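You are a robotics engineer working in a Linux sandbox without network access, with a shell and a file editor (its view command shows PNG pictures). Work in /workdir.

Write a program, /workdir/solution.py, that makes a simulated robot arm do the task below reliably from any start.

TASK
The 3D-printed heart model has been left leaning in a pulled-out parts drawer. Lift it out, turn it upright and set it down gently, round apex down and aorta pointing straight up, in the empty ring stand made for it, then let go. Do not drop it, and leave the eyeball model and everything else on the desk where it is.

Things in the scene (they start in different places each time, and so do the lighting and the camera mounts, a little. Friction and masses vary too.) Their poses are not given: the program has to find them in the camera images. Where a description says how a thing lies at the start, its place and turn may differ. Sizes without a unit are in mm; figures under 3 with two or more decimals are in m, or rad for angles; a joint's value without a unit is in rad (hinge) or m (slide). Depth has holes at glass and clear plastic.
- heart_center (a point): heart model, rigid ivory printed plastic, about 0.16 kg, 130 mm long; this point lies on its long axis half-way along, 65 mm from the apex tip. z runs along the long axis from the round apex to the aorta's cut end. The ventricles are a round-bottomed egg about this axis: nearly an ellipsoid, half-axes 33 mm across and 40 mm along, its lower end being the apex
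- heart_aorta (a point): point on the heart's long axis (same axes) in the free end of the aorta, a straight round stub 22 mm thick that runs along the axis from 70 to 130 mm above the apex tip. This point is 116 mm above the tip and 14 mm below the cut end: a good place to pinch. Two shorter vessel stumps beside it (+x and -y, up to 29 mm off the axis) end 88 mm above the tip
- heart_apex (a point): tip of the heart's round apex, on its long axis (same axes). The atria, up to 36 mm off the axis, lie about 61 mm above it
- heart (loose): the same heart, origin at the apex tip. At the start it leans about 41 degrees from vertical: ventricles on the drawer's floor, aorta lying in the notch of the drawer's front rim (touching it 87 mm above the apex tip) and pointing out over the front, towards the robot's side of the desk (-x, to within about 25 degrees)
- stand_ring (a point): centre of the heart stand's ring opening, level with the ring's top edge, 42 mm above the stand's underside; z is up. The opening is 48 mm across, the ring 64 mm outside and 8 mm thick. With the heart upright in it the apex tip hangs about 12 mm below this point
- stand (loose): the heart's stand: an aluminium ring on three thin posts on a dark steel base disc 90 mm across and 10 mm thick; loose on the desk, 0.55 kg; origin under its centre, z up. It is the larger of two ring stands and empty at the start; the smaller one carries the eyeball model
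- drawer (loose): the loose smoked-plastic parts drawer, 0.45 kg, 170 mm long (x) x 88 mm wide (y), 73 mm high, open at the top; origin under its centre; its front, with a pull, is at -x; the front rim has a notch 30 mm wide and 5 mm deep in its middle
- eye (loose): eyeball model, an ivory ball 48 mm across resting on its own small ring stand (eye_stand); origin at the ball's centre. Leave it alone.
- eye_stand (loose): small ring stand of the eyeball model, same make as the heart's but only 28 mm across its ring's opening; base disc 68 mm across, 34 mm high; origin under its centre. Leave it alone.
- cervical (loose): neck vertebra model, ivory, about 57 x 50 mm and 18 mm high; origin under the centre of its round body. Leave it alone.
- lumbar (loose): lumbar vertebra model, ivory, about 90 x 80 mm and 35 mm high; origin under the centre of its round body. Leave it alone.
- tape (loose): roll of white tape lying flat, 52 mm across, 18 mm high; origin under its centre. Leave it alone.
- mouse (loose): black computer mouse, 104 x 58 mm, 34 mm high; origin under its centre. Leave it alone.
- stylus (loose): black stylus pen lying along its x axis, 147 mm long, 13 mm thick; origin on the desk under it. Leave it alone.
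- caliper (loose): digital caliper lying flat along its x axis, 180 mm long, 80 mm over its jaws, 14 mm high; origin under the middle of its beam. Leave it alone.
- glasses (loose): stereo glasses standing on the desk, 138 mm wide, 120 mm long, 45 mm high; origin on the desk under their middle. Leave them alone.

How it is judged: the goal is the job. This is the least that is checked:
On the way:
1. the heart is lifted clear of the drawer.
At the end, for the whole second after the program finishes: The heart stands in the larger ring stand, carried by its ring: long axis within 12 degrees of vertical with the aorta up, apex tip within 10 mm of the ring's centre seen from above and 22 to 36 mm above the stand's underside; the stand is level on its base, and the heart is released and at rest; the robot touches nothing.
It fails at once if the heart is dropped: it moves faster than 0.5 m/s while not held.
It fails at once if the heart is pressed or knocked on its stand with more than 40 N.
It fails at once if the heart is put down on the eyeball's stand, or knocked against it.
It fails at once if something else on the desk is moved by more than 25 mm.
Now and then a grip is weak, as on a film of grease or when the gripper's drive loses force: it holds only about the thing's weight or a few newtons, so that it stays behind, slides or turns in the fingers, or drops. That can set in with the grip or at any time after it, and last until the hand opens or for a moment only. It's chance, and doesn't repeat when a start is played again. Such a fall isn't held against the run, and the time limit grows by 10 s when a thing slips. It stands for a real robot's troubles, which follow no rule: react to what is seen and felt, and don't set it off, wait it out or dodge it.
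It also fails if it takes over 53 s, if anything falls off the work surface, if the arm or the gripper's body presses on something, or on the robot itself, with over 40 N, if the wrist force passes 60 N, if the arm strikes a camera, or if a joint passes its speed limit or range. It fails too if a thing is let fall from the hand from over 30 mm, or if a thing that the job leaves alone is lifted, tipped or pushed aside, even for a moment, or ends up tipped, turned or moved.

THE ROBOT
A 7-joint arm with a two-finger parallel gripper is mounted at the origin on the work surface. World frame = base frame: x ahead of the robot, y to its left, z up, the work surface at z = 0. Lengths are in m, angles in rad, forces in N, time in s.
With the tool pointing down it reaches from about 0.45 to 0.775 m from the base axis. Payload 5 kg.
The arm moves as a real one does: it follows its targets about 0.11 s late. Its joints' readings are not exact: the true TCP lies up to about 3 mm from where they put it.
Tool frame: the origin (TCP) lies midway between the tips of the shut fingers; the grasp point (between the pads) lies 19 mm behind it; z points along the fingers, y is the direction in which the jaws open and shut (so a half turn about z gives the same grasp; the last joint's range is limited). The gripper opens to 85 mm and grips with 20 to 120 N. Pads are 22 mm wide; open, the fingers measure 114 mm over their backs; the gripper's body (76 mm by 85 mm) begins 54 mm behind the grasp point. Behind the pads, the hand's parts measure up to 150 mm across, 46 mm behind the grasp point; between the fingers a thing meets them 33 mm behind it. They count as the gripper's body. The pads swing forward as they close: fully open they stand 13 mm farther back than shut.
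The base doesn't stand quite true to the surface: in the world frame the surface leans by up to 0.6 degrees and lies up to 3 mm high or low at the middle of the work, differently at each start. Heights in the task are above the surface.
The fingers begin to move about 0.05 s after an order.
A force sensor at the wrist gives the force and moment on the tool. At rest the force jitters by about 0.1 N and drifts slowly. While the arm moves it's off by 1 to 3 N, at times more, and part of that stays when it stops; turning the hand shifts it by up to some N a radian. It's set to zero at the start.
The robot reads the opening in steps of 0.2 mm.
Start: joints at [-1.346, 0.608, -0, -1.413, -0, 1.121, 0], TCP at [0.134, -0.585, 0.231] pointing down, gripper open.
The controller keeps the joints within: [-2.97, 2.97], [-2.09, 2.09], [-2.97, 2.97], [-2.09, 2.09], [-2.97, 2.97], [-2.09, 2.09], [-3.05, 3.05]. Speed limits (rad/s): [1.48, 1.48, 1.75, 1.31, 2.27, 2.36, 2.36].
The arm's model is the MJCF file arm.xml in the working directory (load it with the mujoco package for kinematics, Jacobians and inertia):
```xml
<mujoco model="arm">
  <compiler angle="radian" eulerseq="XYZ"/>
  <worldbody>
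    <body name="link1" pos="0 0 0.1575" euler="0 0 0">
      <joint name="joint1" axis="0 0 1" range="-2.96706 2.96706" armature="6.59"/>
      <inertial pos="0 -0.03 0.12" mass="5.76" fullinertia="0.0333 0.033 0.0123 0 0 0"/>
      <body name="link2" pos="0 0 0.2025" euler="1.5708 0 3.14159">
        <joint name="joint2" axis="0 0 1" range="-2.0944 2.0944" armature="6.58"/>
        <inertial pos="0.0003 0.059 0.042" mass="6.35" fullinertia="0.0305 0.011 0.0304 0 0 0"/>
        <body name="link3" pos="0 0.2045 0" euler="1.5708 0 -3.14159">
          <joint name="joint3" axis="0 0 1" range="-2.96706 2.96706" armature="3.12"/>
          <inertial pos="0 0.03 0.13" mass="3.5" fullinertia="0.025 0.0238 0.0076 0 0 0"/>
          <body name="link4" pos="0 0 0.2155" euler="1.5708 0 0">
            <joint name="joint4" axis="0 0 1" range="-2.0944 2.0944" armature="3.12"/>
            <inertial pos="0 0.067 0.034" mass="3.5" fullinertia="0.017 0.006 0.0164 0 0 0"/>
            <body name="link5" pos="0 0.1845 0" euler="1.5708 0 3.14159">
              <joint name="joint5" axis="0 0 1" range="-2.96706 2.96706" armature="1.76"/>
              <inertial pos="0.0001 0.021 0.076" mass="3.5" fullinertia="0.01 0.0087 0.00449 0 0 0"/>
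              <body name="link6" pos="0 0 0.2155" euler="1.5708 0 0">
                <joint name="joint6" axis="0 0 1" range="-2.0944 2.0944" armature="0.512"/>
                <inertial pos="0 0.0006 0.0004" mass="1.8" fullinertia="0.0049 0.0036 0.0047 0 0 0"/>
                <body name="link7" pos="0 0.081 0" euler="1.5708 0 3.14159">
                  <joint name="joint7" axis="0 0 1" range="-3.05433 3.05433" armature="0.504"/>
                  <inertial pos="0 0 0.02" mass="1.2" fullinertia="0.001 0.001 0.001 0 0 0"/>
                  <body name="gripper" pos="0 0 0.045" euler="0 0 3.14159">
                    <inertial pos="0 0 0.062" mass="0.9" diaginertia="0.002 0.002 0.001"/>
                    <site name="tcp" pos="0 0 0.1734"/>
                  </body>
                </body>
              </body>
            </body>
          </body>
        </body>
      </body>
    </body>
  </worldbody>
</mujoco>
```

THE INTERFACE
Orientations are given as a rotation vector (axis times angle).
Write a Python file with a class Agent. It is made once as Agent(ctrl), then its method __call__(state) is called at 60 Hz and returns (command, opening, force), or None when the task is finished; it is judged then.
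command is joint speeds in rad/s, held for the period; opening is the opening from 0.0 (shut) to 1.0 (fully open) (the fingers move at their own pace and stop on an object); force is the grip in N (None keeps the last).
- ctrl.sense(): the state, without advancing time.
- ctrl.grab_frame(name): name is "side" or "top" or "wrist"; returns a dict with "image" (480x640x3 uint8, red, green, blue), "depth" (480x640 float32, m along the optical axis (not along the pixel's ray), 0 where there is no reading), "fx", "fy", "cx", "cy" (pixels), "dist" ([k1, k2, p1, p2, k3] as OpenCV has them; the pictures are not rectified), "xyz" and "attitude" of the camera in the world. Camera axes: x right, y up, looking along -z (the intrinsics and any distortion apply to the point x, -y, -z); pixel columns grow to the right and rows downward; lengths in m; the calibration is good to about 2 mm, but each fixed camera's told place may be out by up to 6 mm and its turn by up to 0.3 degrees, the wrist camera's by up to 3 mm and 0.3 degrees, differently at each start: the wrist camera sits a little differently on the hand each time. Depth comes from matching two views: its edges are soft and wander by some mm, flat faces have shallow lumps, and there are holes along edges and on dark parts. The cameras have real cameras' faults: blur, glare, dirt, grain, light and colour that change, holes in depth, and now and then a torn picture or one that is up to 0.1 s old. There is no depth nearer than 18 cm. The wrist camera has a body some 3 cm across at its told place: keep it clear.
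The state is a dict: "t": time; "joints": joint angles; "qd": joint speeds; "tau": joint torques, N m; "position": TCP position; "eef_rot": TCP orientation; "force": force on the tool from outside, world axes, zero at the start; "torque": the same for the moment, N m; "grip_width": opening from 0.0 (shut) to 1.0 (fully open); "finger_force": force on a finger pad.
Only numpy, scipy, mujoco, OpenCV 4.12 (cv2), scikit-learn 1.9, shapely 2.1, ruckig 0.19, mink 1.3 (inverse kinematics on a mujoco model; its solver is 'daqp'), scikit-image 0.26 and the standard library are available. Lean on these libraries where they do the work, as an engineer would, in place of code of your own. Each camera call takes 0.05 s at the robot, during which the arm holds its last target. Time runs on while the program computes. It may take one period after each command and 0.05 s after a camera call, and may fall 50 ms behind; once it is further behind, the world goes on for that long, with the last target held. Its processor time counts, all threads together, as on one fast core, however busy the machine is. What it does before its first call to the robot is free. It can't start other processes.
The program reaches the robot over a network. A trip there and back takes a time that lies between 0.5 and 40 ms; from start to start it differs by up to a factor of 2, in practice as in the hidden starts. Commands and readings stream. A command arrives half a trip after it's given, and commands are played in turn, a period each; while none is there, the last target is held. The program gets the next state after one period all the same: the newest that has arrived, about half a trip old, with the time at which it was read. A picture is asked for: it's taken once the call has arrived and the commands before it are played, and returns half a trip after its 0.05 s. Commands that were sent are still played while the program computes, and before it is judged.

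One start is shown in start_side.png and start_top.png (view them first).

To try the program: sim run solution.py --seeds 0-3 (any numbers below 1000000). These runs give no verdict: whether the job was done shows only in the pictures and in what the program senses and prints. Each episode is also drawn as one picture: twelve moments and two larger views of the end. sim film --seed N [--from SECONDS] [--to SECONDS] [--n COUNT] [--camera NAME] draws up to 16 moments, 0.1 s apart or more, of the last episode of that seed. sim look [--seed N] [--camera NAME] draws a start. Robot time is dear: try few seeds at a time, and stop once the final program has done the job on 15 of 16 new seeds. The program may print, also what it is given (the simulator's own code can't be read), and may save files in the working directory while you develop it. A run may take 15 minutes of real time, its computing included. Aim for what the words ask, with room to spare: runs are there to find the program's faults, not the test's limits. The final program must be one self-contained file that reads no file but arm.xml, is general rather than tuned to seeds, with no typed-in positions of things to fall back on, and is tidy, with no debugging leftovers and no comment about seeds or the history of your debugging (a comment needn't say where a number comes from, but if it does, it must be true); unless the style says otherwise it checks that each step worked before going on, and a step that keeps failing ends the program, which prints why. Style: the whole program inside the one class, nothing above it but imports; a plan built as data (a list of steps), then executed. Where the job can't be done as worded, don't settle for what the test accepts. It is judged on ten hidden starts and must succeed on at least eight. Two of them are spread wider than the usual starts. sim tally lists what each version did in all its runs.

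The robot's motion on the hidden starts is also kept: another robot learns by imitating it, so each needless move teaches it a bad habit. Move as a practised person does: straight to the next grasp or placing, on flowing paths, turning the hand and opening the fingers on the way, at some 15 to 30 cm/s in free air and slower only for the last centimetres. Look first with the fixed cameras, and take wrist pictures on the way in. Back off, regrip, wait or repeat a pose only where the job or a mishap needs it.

View /workdir/start_side.png

View /workdir/start_top.png

```bash
cd /workdir; ls -la; sim --help; nproc; python -V
```

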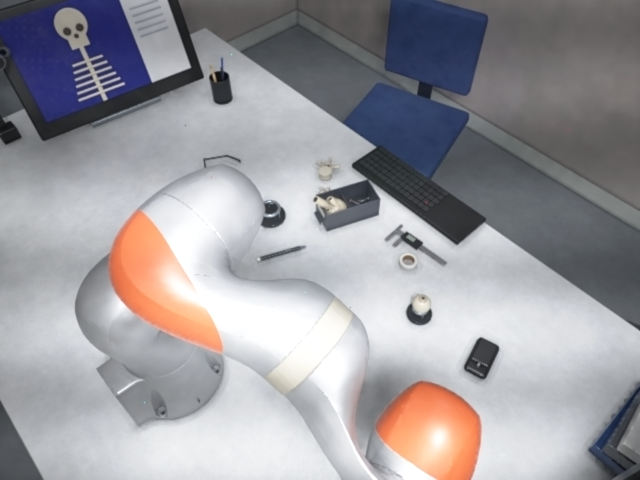

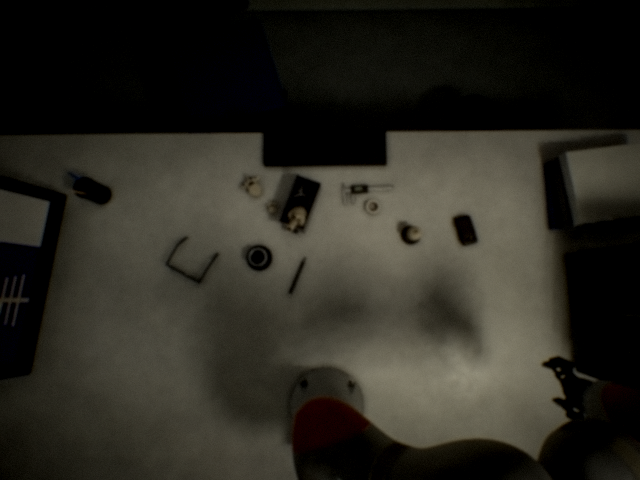

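```text
total 644
drwxr-xr-x  3 agent agent   4096 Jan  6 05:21 .
drwxr-xr-x 23 root  root    4096 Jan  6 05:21 ..
-rw-r--r--  1 agent agent   2247 Jan  1  1970 arm.xml
drwxr-xr-x  2 agent agent   4096 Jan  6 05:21 pics
-rw-r--r--  1 agent agent 329288 Jan  1  1970 start_side.png
-rw-r--r--  1 agent agent 310494 Jan  1  1970 start_top.png
usage: sim [-h] {run,look,film,tally} ...

positional arguments:
  {run,look,film,tally}

options:
  -h, --help            show this help message and exit
4
Python 3.13.15
```

```bash
cd /workdir; sim run --help; sim look --help; sim film --help; ls pics; mkdir -p data; cat > probe.py <<'E'
import numpy as np, pickle, time, os
class Agent:
    def __init__(s, ctrl):
        s.c=ctrl
    def __call__(s, st):
        out={'st':st}
        for n in ('top','side','wrist'):
            out[n]=s.c.grab_frame(n)
            print(n,{k:v for k,v in out[n].items() if k not in('image','depth')})
        out['top2']=s.c.grab_frame('top')
        print(st)
        pickle.dump(out,open('data/p_%d.pkl'%(time.time()*1000),'wb'))
        return None
E
sim run probe.py --seeds 0-3; ls data pics
```

```text
usage: sim run [-h] [--seeds SEEDS] [--film] program

positional arguments:
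  program

options:
  -h, --help     show this help message and exit
  --seeds SEEDS
  --film
usage: sim look [-h] [--seed SEED] [--camera CAMERA]

options:
  -h, --help       show this help message and exit
  --seed SEED
  --camera CAMERA
usage: sim film [-h] [--seed SEED] [--from START] [--to STOP] [--n N]
                [--camera CAMERA]

options:
  -h, --help       show this help message and exit
  --seed SEED
  --from START
  --to STOP
  --n N
  --camera CAMERA
seed 0: ran (1.52 s)
  peaks (forces smoothed over 0.04 s; joint_speed as a share of its limit): {'wrist_N': 0.03, 'joint_speed': 0.0}
  printed:
    top {'fx': 349.2266666666667, 'fy': 349.2266666666667, 'cx': 317.3666666666666, 'cy': 245.17999999999998, 'dist': array([0., 0., 0., 0., 0.]), 'xyz': array([0.38134673, 0.00598697, 1.21870622]), 'attitude': array([ 0.10404662, -0.09910081, -1.57596341])}
    side {'fx': 535.39, 'fy': 535.39, 'cx': 319.5, 'cy': 239.5, 'dist': array([0., 0., 0., 0., 0.]), 'xyz': array([-0.09688727, -0.68223594,  1.21606945]), 'attitude': array([ 0.65754951, -0.25292318, -0.7033212 ])}
    wrist {'fx': 492.4, 'fy': 492.4, 'cx': 318.6, 'cy': 200.5, 'dist': array([ 0.16, -0.22,  0.  ,  0.  ,  0.  ]), 'xyz': array([ 0.15354978, -0.65765759,  0.3740223 ]), 'attitude': array([-0.04953394,  0.43678215, -2.88694926])}
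    {'t': 0.0, 'joints': array([-1.34600118e+00,  6.07799452e-01,  2.32665834e-06, -1.41319928e+00,
           -9.32934803e-08,  1.12059497e+00,  2.27810332e-06]), 'qd': array([-1.24015747e-03, -3.42208426e-04, -1.00906544e-03,  1.10826489e-04,
            5.15950989e-04,  1.99999265e-03, -5.82310736e-05]), 'tau': array([-5.76528040e-02, -5.80303118e+01, -5.73972184e-01,  2.40069306e+01,
           -6.55661150e-01, -3.16417705e-02,  6.16429412e-03]), 'position': array([ 0.13374292, -0.58489336,  0.23132168]), 'eef_rot': array([-2.45658191e+00,  1.95826441e+00,  6.64241038e-08]), 'force': array([0., 0., 0.]), 'torque': array([-0.00390049, -0.00252298, -0.00586695]), 'finger_force': 0.0, 'grip_width': 1.0007728337236534}
seed 1: ran (1.52 s)
  peaks (forces smoothed over 0.04 s; joint_speed as a share of its limit): {'wrist_N': 0.02, 'joint_speed': 0.0}
  printed:
    top {'fx': 349.2266666666667, 'fy': 349.2266666666667, 'cx': 317.3666666666666, 'cy': 245.17999999999998, 'dist': array([0., 0., 0., 0., 0.]), 'xyz': array([0.373883  , 0.02402151, 1.23826033]), 'attitude': array([ 0.10370181, -0.1013683 , -1.58855606])}
    side {'fx': 535.39, 'fy': 535.39, 'cx': 319.5, 'cy': 239.5, 'dist': array([0., 0., 0., 0., 0.]), 'xyz': array([-0.08730763, -0.66045162,  1.236921  ]), 'attitude': array([ 0.64616481, -0.23458035, -0.74025994])}
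    wrist {'fx': 492.4, 'fy': 492.4, 'cx': 318.6, 'cy': 200.5, 'dist': array([ 0.16, -0.22,  0.  ,  0.  ,  0.  ]), 'xyz': array([ 0.15354949, -0.65765763,  0.37402132]), 'attitude': array([-0.04953391,  0.43678212, -2.88694939])}
    {'t': 0.0, 'joints': array([-1.34599964e+00,  6.07800946e-01,  3.74439253e-07, -1.41320060e+00,
            3.96982255e-07,  1.12059877e+00, -5.22946548e-07]), 'qd': array([-0.00118235, -0.00051446,  0.00134795,  0.00035643,  0.00047222,
            0.00097236,  0.00062557]), 'tau': array([ 4.83097406e-01, -5.81661022e+01, -3.15864430e-01,  2.39552344e+01,
           -6.25365899e-01, -1.72725716e-02,  6.13082454e-03]), 'position': array([ 0.13374244, -0.58489147,  0.23132031]), 'eef_rot': array([-2.45658157e+00,  1.95825907e+00,  8.85392753e-06]), 'force': array([0., 0., 0.]), 'torque': array([ 0.00578957, -0.01324626,  0.00391904]), 'finger_force': 0.0, 'grip_width': 1.0007728337236534}
seed 2: ran (1.52 s)
  peaks (forces smoothed over 0.04 s; joint_speed as a share of its limit): {'wrist_N': 0.05, 'joint_speed': 0.0}
  printed:
    top {'fx': 349.2266666666667, 'fy': 349.2266666666667, 'cx': 317.3666666666666, 'cy': 245.17999999999998, 'dist': array([0., 0., 0., 0., 0.]), 'xyz': array([0.37287466, 0.03168088, 1.24168812]), 'attitude': array([ 0.09143769, -0.12101301, -1.55233851])}
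    side {'fx': 535.39, 'fy': 535.39, 'cx': 319.5, 'cy': 239.5, 'dist': array([0., 0., 0., 0., 0.]), 'xyz': array([-0.10345474, -0.66586968,  1.24692459]), 'attitude': array([ 0.64163585, -0.2606845 , -0.72878476])}
    wrist {'fx': 492.4, 'fy': 492.4, 'cx': 318.6, 'cy': 200.5, 'dist': array([ 0.16, -0.22,  0.  ,  0.  ,  0.  ]), 'xyz': array([ 0.15354785, -0.65765912,  0.3740209 ]), 'attitude': array([-0.04953399,  0.43678214, -2.88694956])}
    {'t': 0.0, 'joints': array([-1.34599769e+00,  6.07800886e-01,  1.14355585e-06, -1.41319933e+00,
           -1.25351306e-06,  1.12060006e+00,  4.38658573e-07]), 'qd': array([ 7.52278144e-04,  3.01792809e-04,  5.30679626e-04, -7.45304365e-04,
            7.18229234e-04,  6.71269598e-04,  7.10180595e-05]), 'tau': array([-1.84909317e-01, -5.79975824e+01, -6.41310109e-01,  2.40205685e+01,
           -6.59790006e-01, -3.38646792e-02, -1.14421711e-03]), 'position': array([ 0.13374362, -0.58489143,  0.23132081]), 'eef_rot': array([-2.45658452e+00,  1.95825672e+00,  9.82544474e-06]), 'force': array([0., 0., 0.]), 'torque': array([ 0.00145808,  0.00760691, -0.00414301]), 'finger_force': 0.0, 'grip_width': 1.0007728337236534}
seed 3: ran (1.52 s)
  peaks (forces smoothed over 0.04 s; joint_speed as a share of its limit): {'wrist_N': 0.03, 'joint_speed': 0.0}
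  printed:
    top {'fx': 349.2266666666667, 'fy': 349.2266666666667, 'cx': 317.3666666666666, 'cy': 245.17999999999998, 'dist': array([0., 0., 0., 0., 0.]), 'xyz': array([0.37576773, 0.01992638, 1.23961601]), 'attitude': array([ 0.09808656, -0.07978003, -1.54615376])}
    side {'fx': 535.39, 'fy': 535.39, 'cx': 319.5, 'cy': 239.5, 'dist': array([0., 0., 0., 0., 0.]), 'xyz': array([-0.12959028, -0.65509361,  1.20717993]), 'attitude': array([ 0.65130195, -0.27518063, -0.7208241 ])}
    wrist {'fx': 492.4, 'fy': 492.4, 'cx': 318.6, 'cy': 200.5, 'dist': array([ 0.16, -0.22,  0.  ,  0.  ,  0.  ]), 'xyz': array([ 0.15354922, -0.65765802,  0.37402154]), 'attitude': array([-0.04953373,  0.43678231, -2.88694936])}
    {'t': 0.0, 'joints': array([-1.34599925e+00,  6.07800641e-01, -2.16447689e-07, -1.41319946e+00,
            2.33167371e-06,  1.12059815e+00,  7.14333270e-07]), 'qd': array([ 4.84033384e-05,  4.69829762e-04, -1.55469062e-04, -1.01234687e-03,
           -2.39782241e-04, -8.51252613e-04,  8.29949445e-05]), 'tau': array([-5.88310580e-01, -5.81961801e+01, -8.37952036e-01,  2.39300413e+01,
           -6.75470248e-01, -1.38600248e-02,  7.59900696e-03]), 'position': array([ 0.13374302, -0.58489212,  0.23132091]), 'eef_rot': array([-2.45657959e+00,  1.95826186e+00,  4.93540315e-06]), 'force': array([0., 0., 0.]), 'torque': array([-0.00385321, -0.00535666, -0.00819126]), 'finger_force': 0.0, 'grip_width': 1.0007728337236534}
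4 run
data:
p_1799212929543.pkl
p_1799212929616.pkl
p_1799212929643.pkl
p_1799212929670.pkl

pics:
```

```bash
cd /workdir; ls -R pics; cat > u.py <<'E'
import numpy as np, cv2, pickle, glob
from scipy.spatial.transform import Rotation as Ro
def cloud(f):
    v,u=np.mgrid[:480,:640]
    K=np.array([[f['fx'],0,f['cx']],[0,f['fy'],f['cy']],[0,0,1]])
    n=cv2.undistortPoints(np.stack([u,v],-1).reshape(-1,1,2).astype(np.float32),K,f['dist']).reshape(480,640,2)
    d=f['depth']
    p=np.stack([n[...,0]*d,-n[...,1]*d,-d],-1)
    return p@Ro.from_rotvec(f['attitude']).as_matrix().T+f['xyz']
def hm(f,lo=-0.01,hi=0.12):
    z=cloud(f)[...,2]
    c=cv2.applyColorMap((np.clip((z-lo)/(hi-lo),0,1)*255).astype(np.uint8),cv2.COLORMAP_TURBO)
    c[f['depth']==0]=0
    return c
def bgr(f): return f['image'][...,::-1].copy()
E
python -c "
from u import *
rows=[];r2=[]
for p in sorted(glob.glob('data/p_*')):
    o=pickle.load(open(p,'rb'))
    t=o['top'];s=o['side']
    rows.append(np.hstack([cv2.resize(x[130:330,150:490],None,fx=2.5,fy=2.5,interpolation=cv2.INTER_NEAREST) for x in (bgr(t),hm(t))]))
    r2.append(np.hstack([cv2.resize(x[110:380,170:540],None,fx=2,fy=2,interpolation=cv2.INTER_NEAREST) for x in (bgr(s),hm(s))]))
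cv2.imwrite('a.png',np.vstack(rows));cv2.imwrite('b.png',np.vstack(r2))
cv2.imwrite('c.png',np.hstack([bgr(o['wrist']),hm(o['wrist'])]))
import mujoco
st=o['st'];R=Ro.from_rotvec(st['eef_rot']).as_matrix();w=o['wrist']
print(R,R.T@(w['xyz']-st['position']),R.T@Ro.from_rotvec(w['attitude']).as_matrix())
"
```

View /workdir/a.png

View /workdir/b.png

View /workdir/c.png

```text
pics:
[[ 2.22906344e-01 -9.74839865e-01  9.80132004e-07]
 [-9.74839865e-01 -2.22906344e-01  1.29738494e-06]
 [-1.04626492e-06 -1.24466708e-06 -1.00000000e+00]] [ 0.0753484  -0.00308909 -0.14270069] [[-8.52218437e-04  9.55234183e-01  2.95849504e-01]
 [ 9.99999595e-01  8.99737118e-04 -2.44771719e-05]
 [-2.89568211e-04  2.95849363e-01 -9.55234563e-01]]
```

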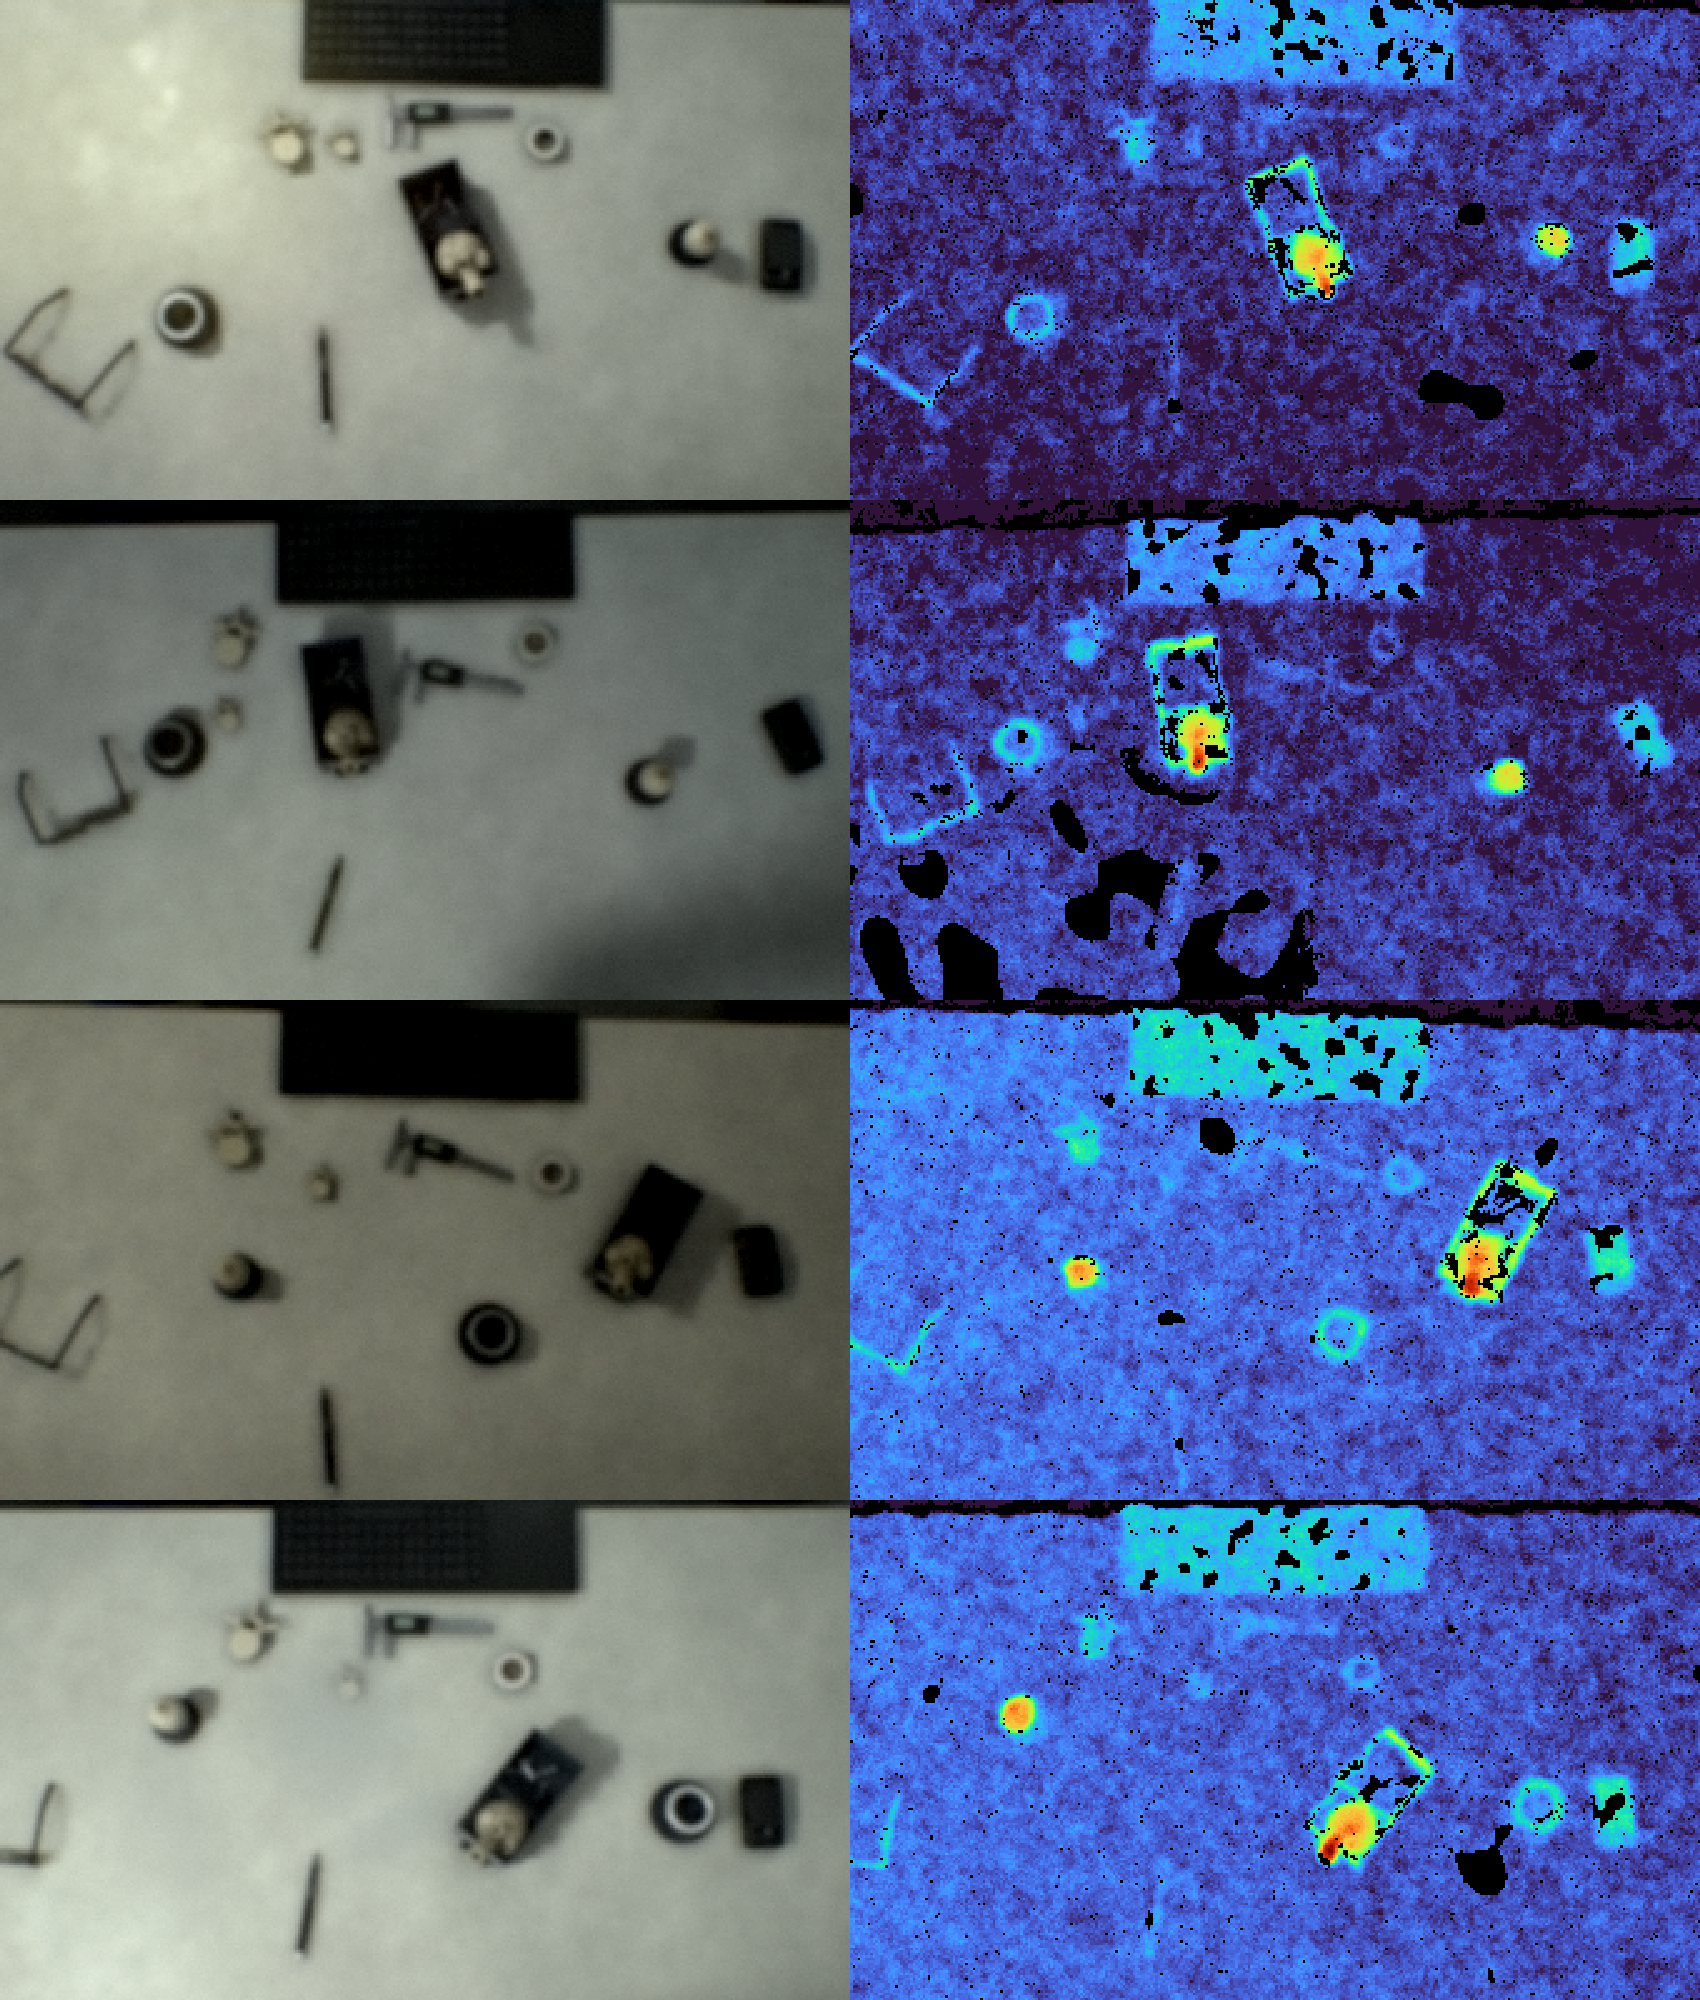

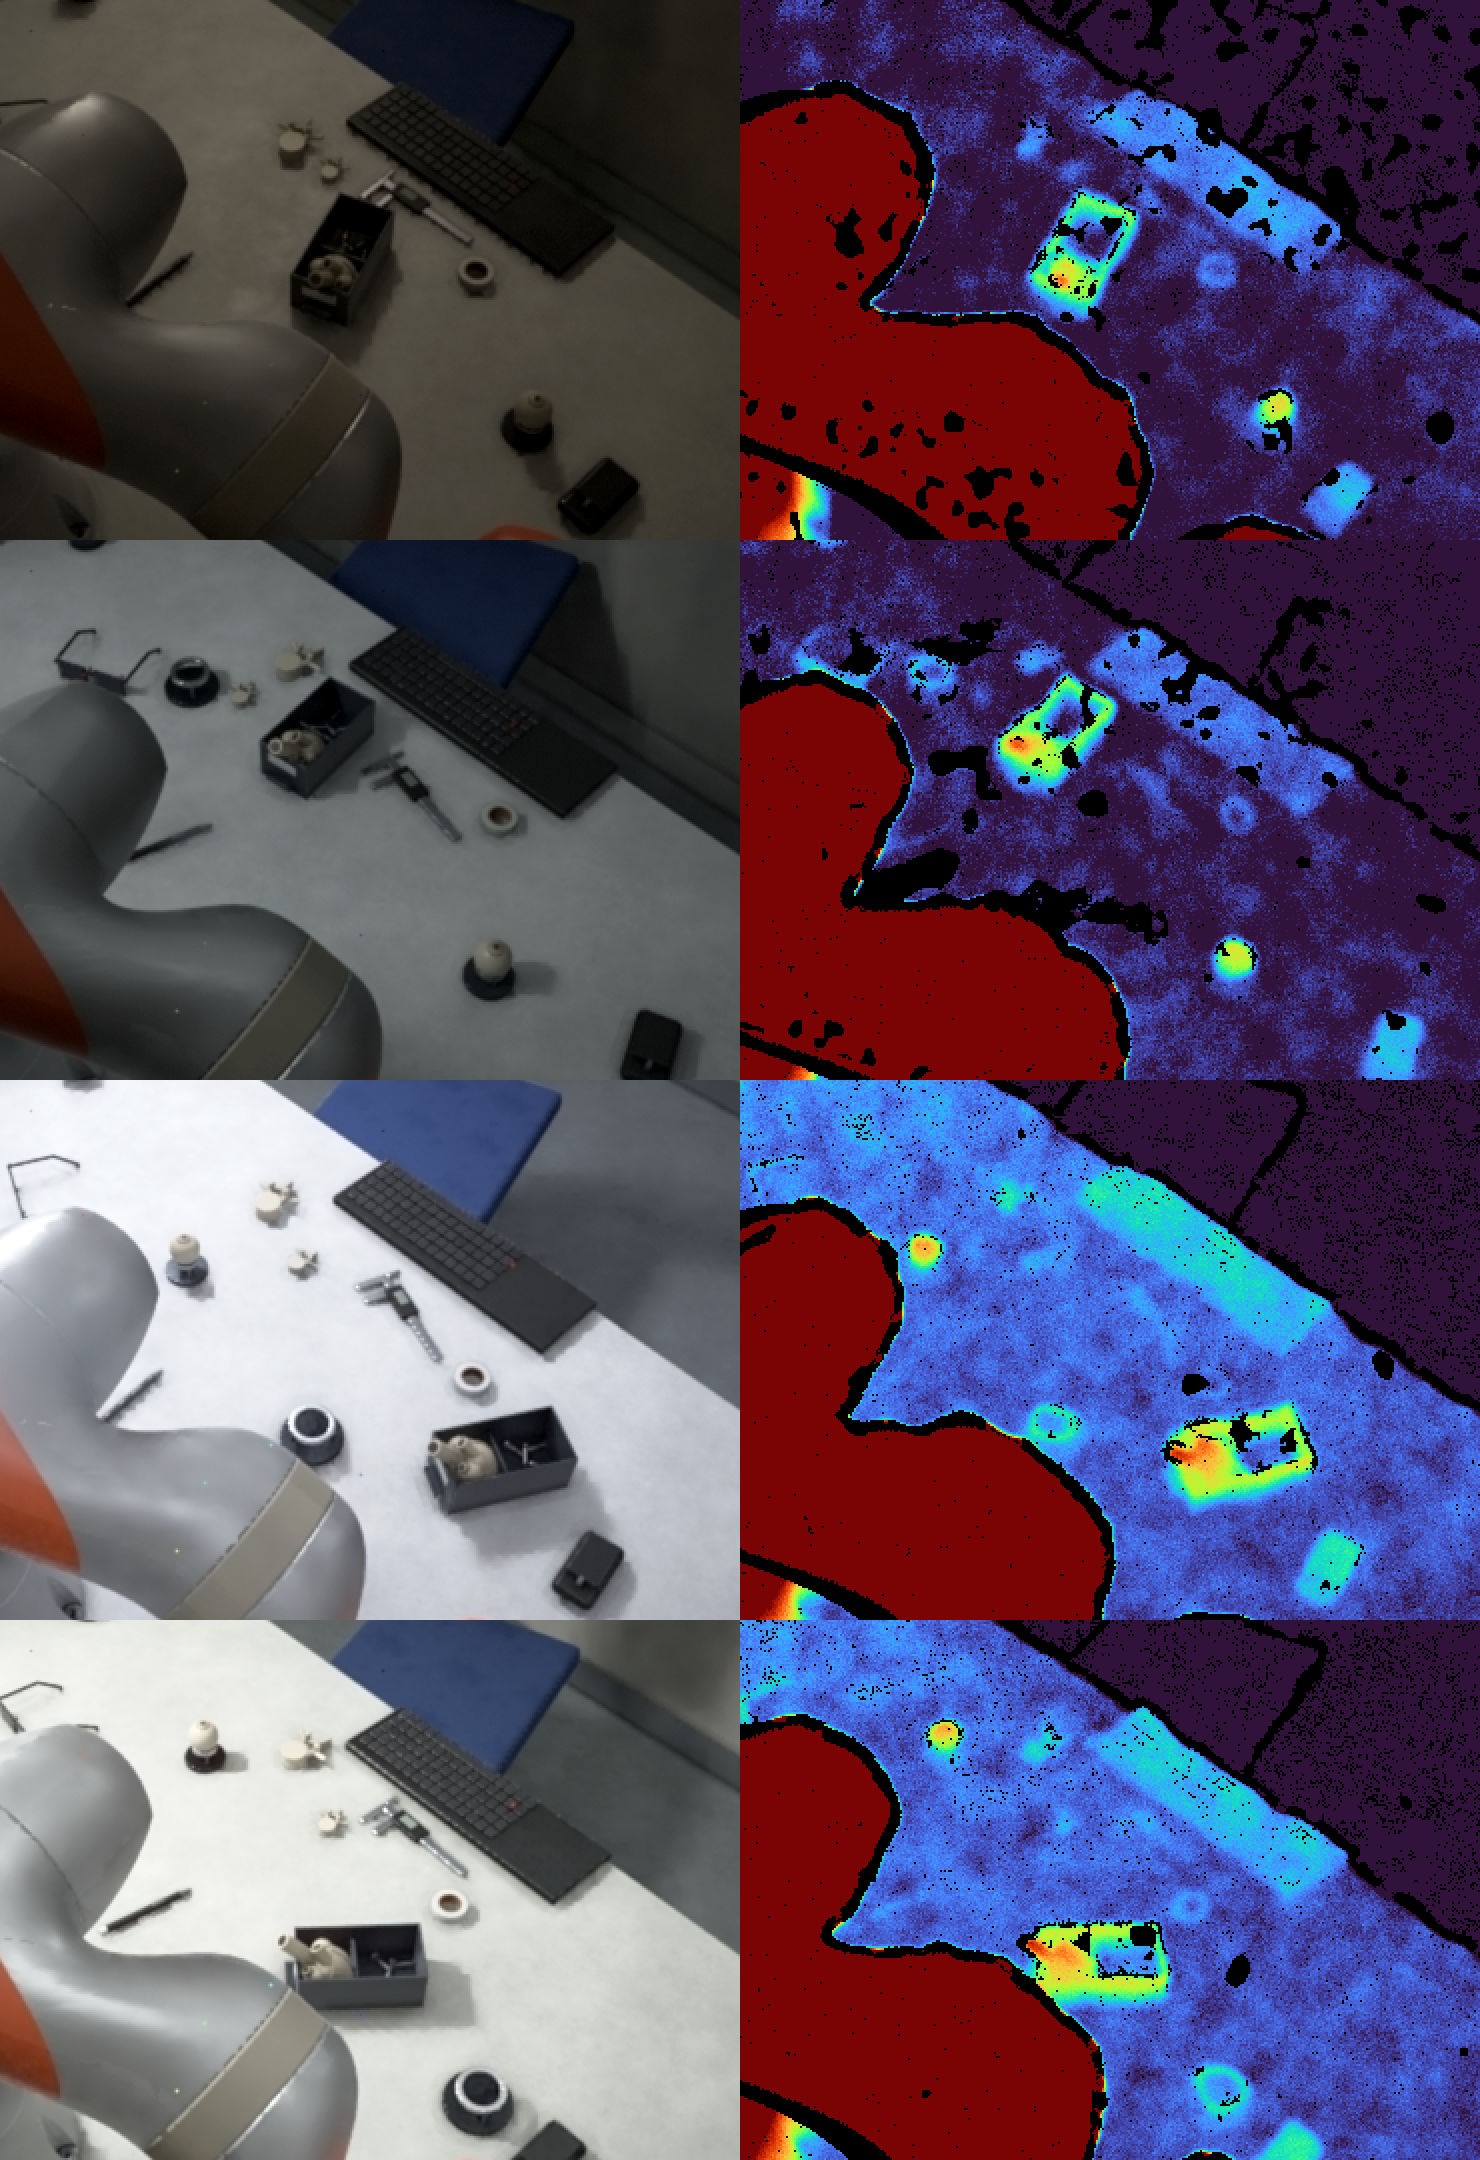

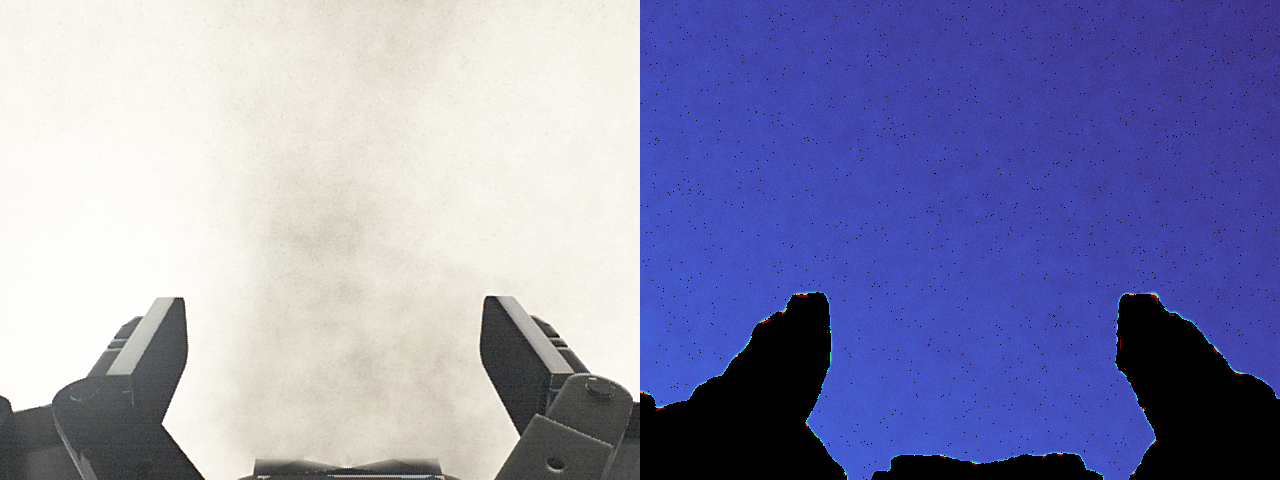

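```bash
cd /workdir; cat > probe2.py <<'E'
import numpy as np, pickle, time, cv2, mujoco
from scipy.spatial.transform import Rotation as Ro
from scipy import ndimage as ni
def cloud(f):
    v,u=np.mgrid[:480,:640]
    K=np.array([[f['fx'],0,f['cx']],[0,f['fy'],f['cy']],[0,0,1]])
    n=cv2.undistortPoints(np.stack([u,v],-1).reshape(-1,1,2).astype(np.float32),K,f['dist']).reshape(480,640,2)
    d=f['depth']
    p=np.stack([n[...,0]*d,-n[...,1]*d,-d],-1)
    return p@Ro.from_rotvec(f['attitude']).as_matrix().T+f['xyz']
def coarse(f):
    P=cloud(f); ok=(f['depth']>0)&(P[...,0]>.35)&(P[...,0]<.85)&(abs(P[...,1])<.42)
    Q=P[ok][::5]; m=abs(Q[:,2]-np.median(Q[:,2]))<.015
    for _ in range(3):
        c=np.linalg.lstsq(np.c_[Q[m,:2],np.ones(m.sum())],Q[m,2],rcond=None)[0]
        m=abs(Q[:,2]-Q[:,:2]@c[:2]-c[2])<.007
    h=np.where(ok,P[...,2]-P[...,:2]@c[:2]-c[2],0)
    hs=ni.median_filter(h*(h<.14),3)
    i=np.unravel_index(hs.argmax(),h.shape); top=P[i]
    near=(np.linalg.norm(P[...,:2]-top[:2],axis=-1)<.2)&(h>.04)
    L,_=ni.label(ni.binary_dilation(near,iterations=2)); D=P[(L==L[i])&near][:,:2]
    (cx,cy),(a,b),ang=cv2.minAreaRect(D.astype(np.float32)*1000)
    ang=np.radians(ang+(90 if b>a else 0)); d=np.array([np.cos(ang),np.sin(ang)]); d*=np.sign(d[0])
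    C=P[ok&(h>.02)&(h<.055)][:,:2]
    A=P[ok][:,:2];H=h[ok]
    from scipy.spatial import cKDTree
    g=np.zeros((250,420));n=g.copy();ix=((A-[.35,-.42])/.002).astype(int)
    np.add.at(g,tuple(ix.T),H);np.add.at(n,tuple(ix.T),1)
    g=ni.gaussian_filter(g,1)/(ni.gaussian_filter(n,1)+1e-6)
    r=np.hypot(*np.mgrid[-27:28,-27:28])*2
    T=.01*(r<45)+.025*np.exp(-((r-28)/6)**2)
    s=cv2.matchTemplate(g.astype('f4'),T.astype('f4'),cv2.TM_SQDIFF)
    j=np.array(np.unravel_index(s.argmin(),s.shape))+27.5
    return np.r_[top[:2],h[i]],d,j*.002+[.35,-.42],c
class Agent:
    def __init__(s, ctrl):
        s.m=mujoco.MjModel.from_xml_path('arm.xml'); s.d=mujoco.MjData(s.m)
        s.c=ctrl; s.g=s.run(); s.log=[]; s.fr=[]; s.op=1.0
    def fk(s,q):
        s.d.qpos[:]=q; mujoco.mj_kinematics(s.m,s.d); mujoco.mj_comPos(s.m,s.d)
        J=np.zeros((6,7)); mujoco.mj_jacSite(s.m,s.d,J[:3],J[3:],0)
        return s.d.site_xpos[0].copy(),s.d.site_xmat[0].reshape(3,3).copy(),J
    def ik(s,q,p,R):
        q=q.copy()
        for _ in range(200):
            a,B,J=s.fk(q); e=np.r_[p-a,Ro.from_matrix(R@B.T).as_rotvec()]
            dq=J.T@np.linalg.solve(J@J.T+1e-3*np.eye(6),e); q+=dq*min(1,.1/abs(dq).max())
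            q=np.clip(q,s.m.jnt_range[:,0]+.03,s.m.jnt_range[:,1]-.03)
            if np.linalg.norm(e)<1e-5:break
        print('ik',np.round(q,2),np.linalg.norm(e).round(4))
        return q
    def go(s,p,R):
        q=s.ik(s.q,p,R);q0=s.q.copy();n=int(60*max(.8,abs(q-q0).max()*2.2))
        for k in range(1,n+1):
            u=k/n;qq=q0+(q-q0)*u**3*(10-15*u+6*u*u);v=(qq-s.q)*60;s.q=qq
            yield v
            if k==n//2: s.shot('mid')
        for k in range(20): yield np.zeros(7)
        s.shot('end')
    def shot(s,t,c='wrist'):
        f=s.c.grab_frame(c);f['tag']=t;f['st']=s.c.sense();f['cam']=c;s.fr.append(f)
    def run(s):
        s.q=s.st['joints'].copy()
        s.shot('top','top'); top,d,stand,c=coarse(s.fr[0]); print(top,d,stand,c)
        def ori(al,yaw):
            return Ro.from_euler('z',yaw).as_matrix()@Ro.from_euler('y',-al).as_matrix()@np.diag([1.,-1,-1])
        yaw=np.arctan2(d[1],d[0]); g=np.r_[top[:2],.097]
        for al,dy,back in ((0,0,.12),(.35,0,.12),(.35,0,.07),(.2,1.4,.1),(-.3,1.4,.1),(-.4,0,.1),(-.3,-1.4,.1),(.1,-2.3,.1)):
            R=ori(al,yaw+dy); yield from s.go(g+(np.r_[d,0]*.03 if dy else 0)-R[:,2]*back,R)
        yield from s.go(np.r_[stand,.2],ori(-.3,0))
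    def __call__(s, st):
        s.st=st
        v=next(s.g,None)
        if v is None:
            pickle.dump((s.fr,s.log),open('data/w_%d.pkl'%(time.time()*1000),'wb')); return None
        s.log.append((st,s.q.copy()))
        return v,s.op,None
E
python -c "
from probe2 import *
import glob
for p in sorted(glob.glob('data/p_*')):
    print(coarse(pickle.load(open(p,'rb'))['top']))
"
```

```text
(array([ 0.50729182, -0.03921691,  0.11006331]), array([0.95795063, 0.28693308]), array([0.469, 0.365]), array([ 0.01255907, -0.00010794, -0.01143276]))
(array([0.56393649, 0.11959722, 0.11212451]), array([ 0.9339341 , -0.35744524]), array([0.763, 0.293]), array([-0.00767503,  0.00509886,  0.00082066]))
(array([ 0.53591223, -0.25050067,  0.10555552]), array([ 0.87141114, -0.49055339]), array([ 0.479, -0.091]), array([0.00543197, 0.0070953 , 0.00273343]))
(array([ 0.4480036 , -0.0648031 ,  0.11670598]), array([ 0.5477073 , -0.83667002]), array([ 0.511, -0.361]), array([0.00131779, 0.00620397, 0.00342641]))
```

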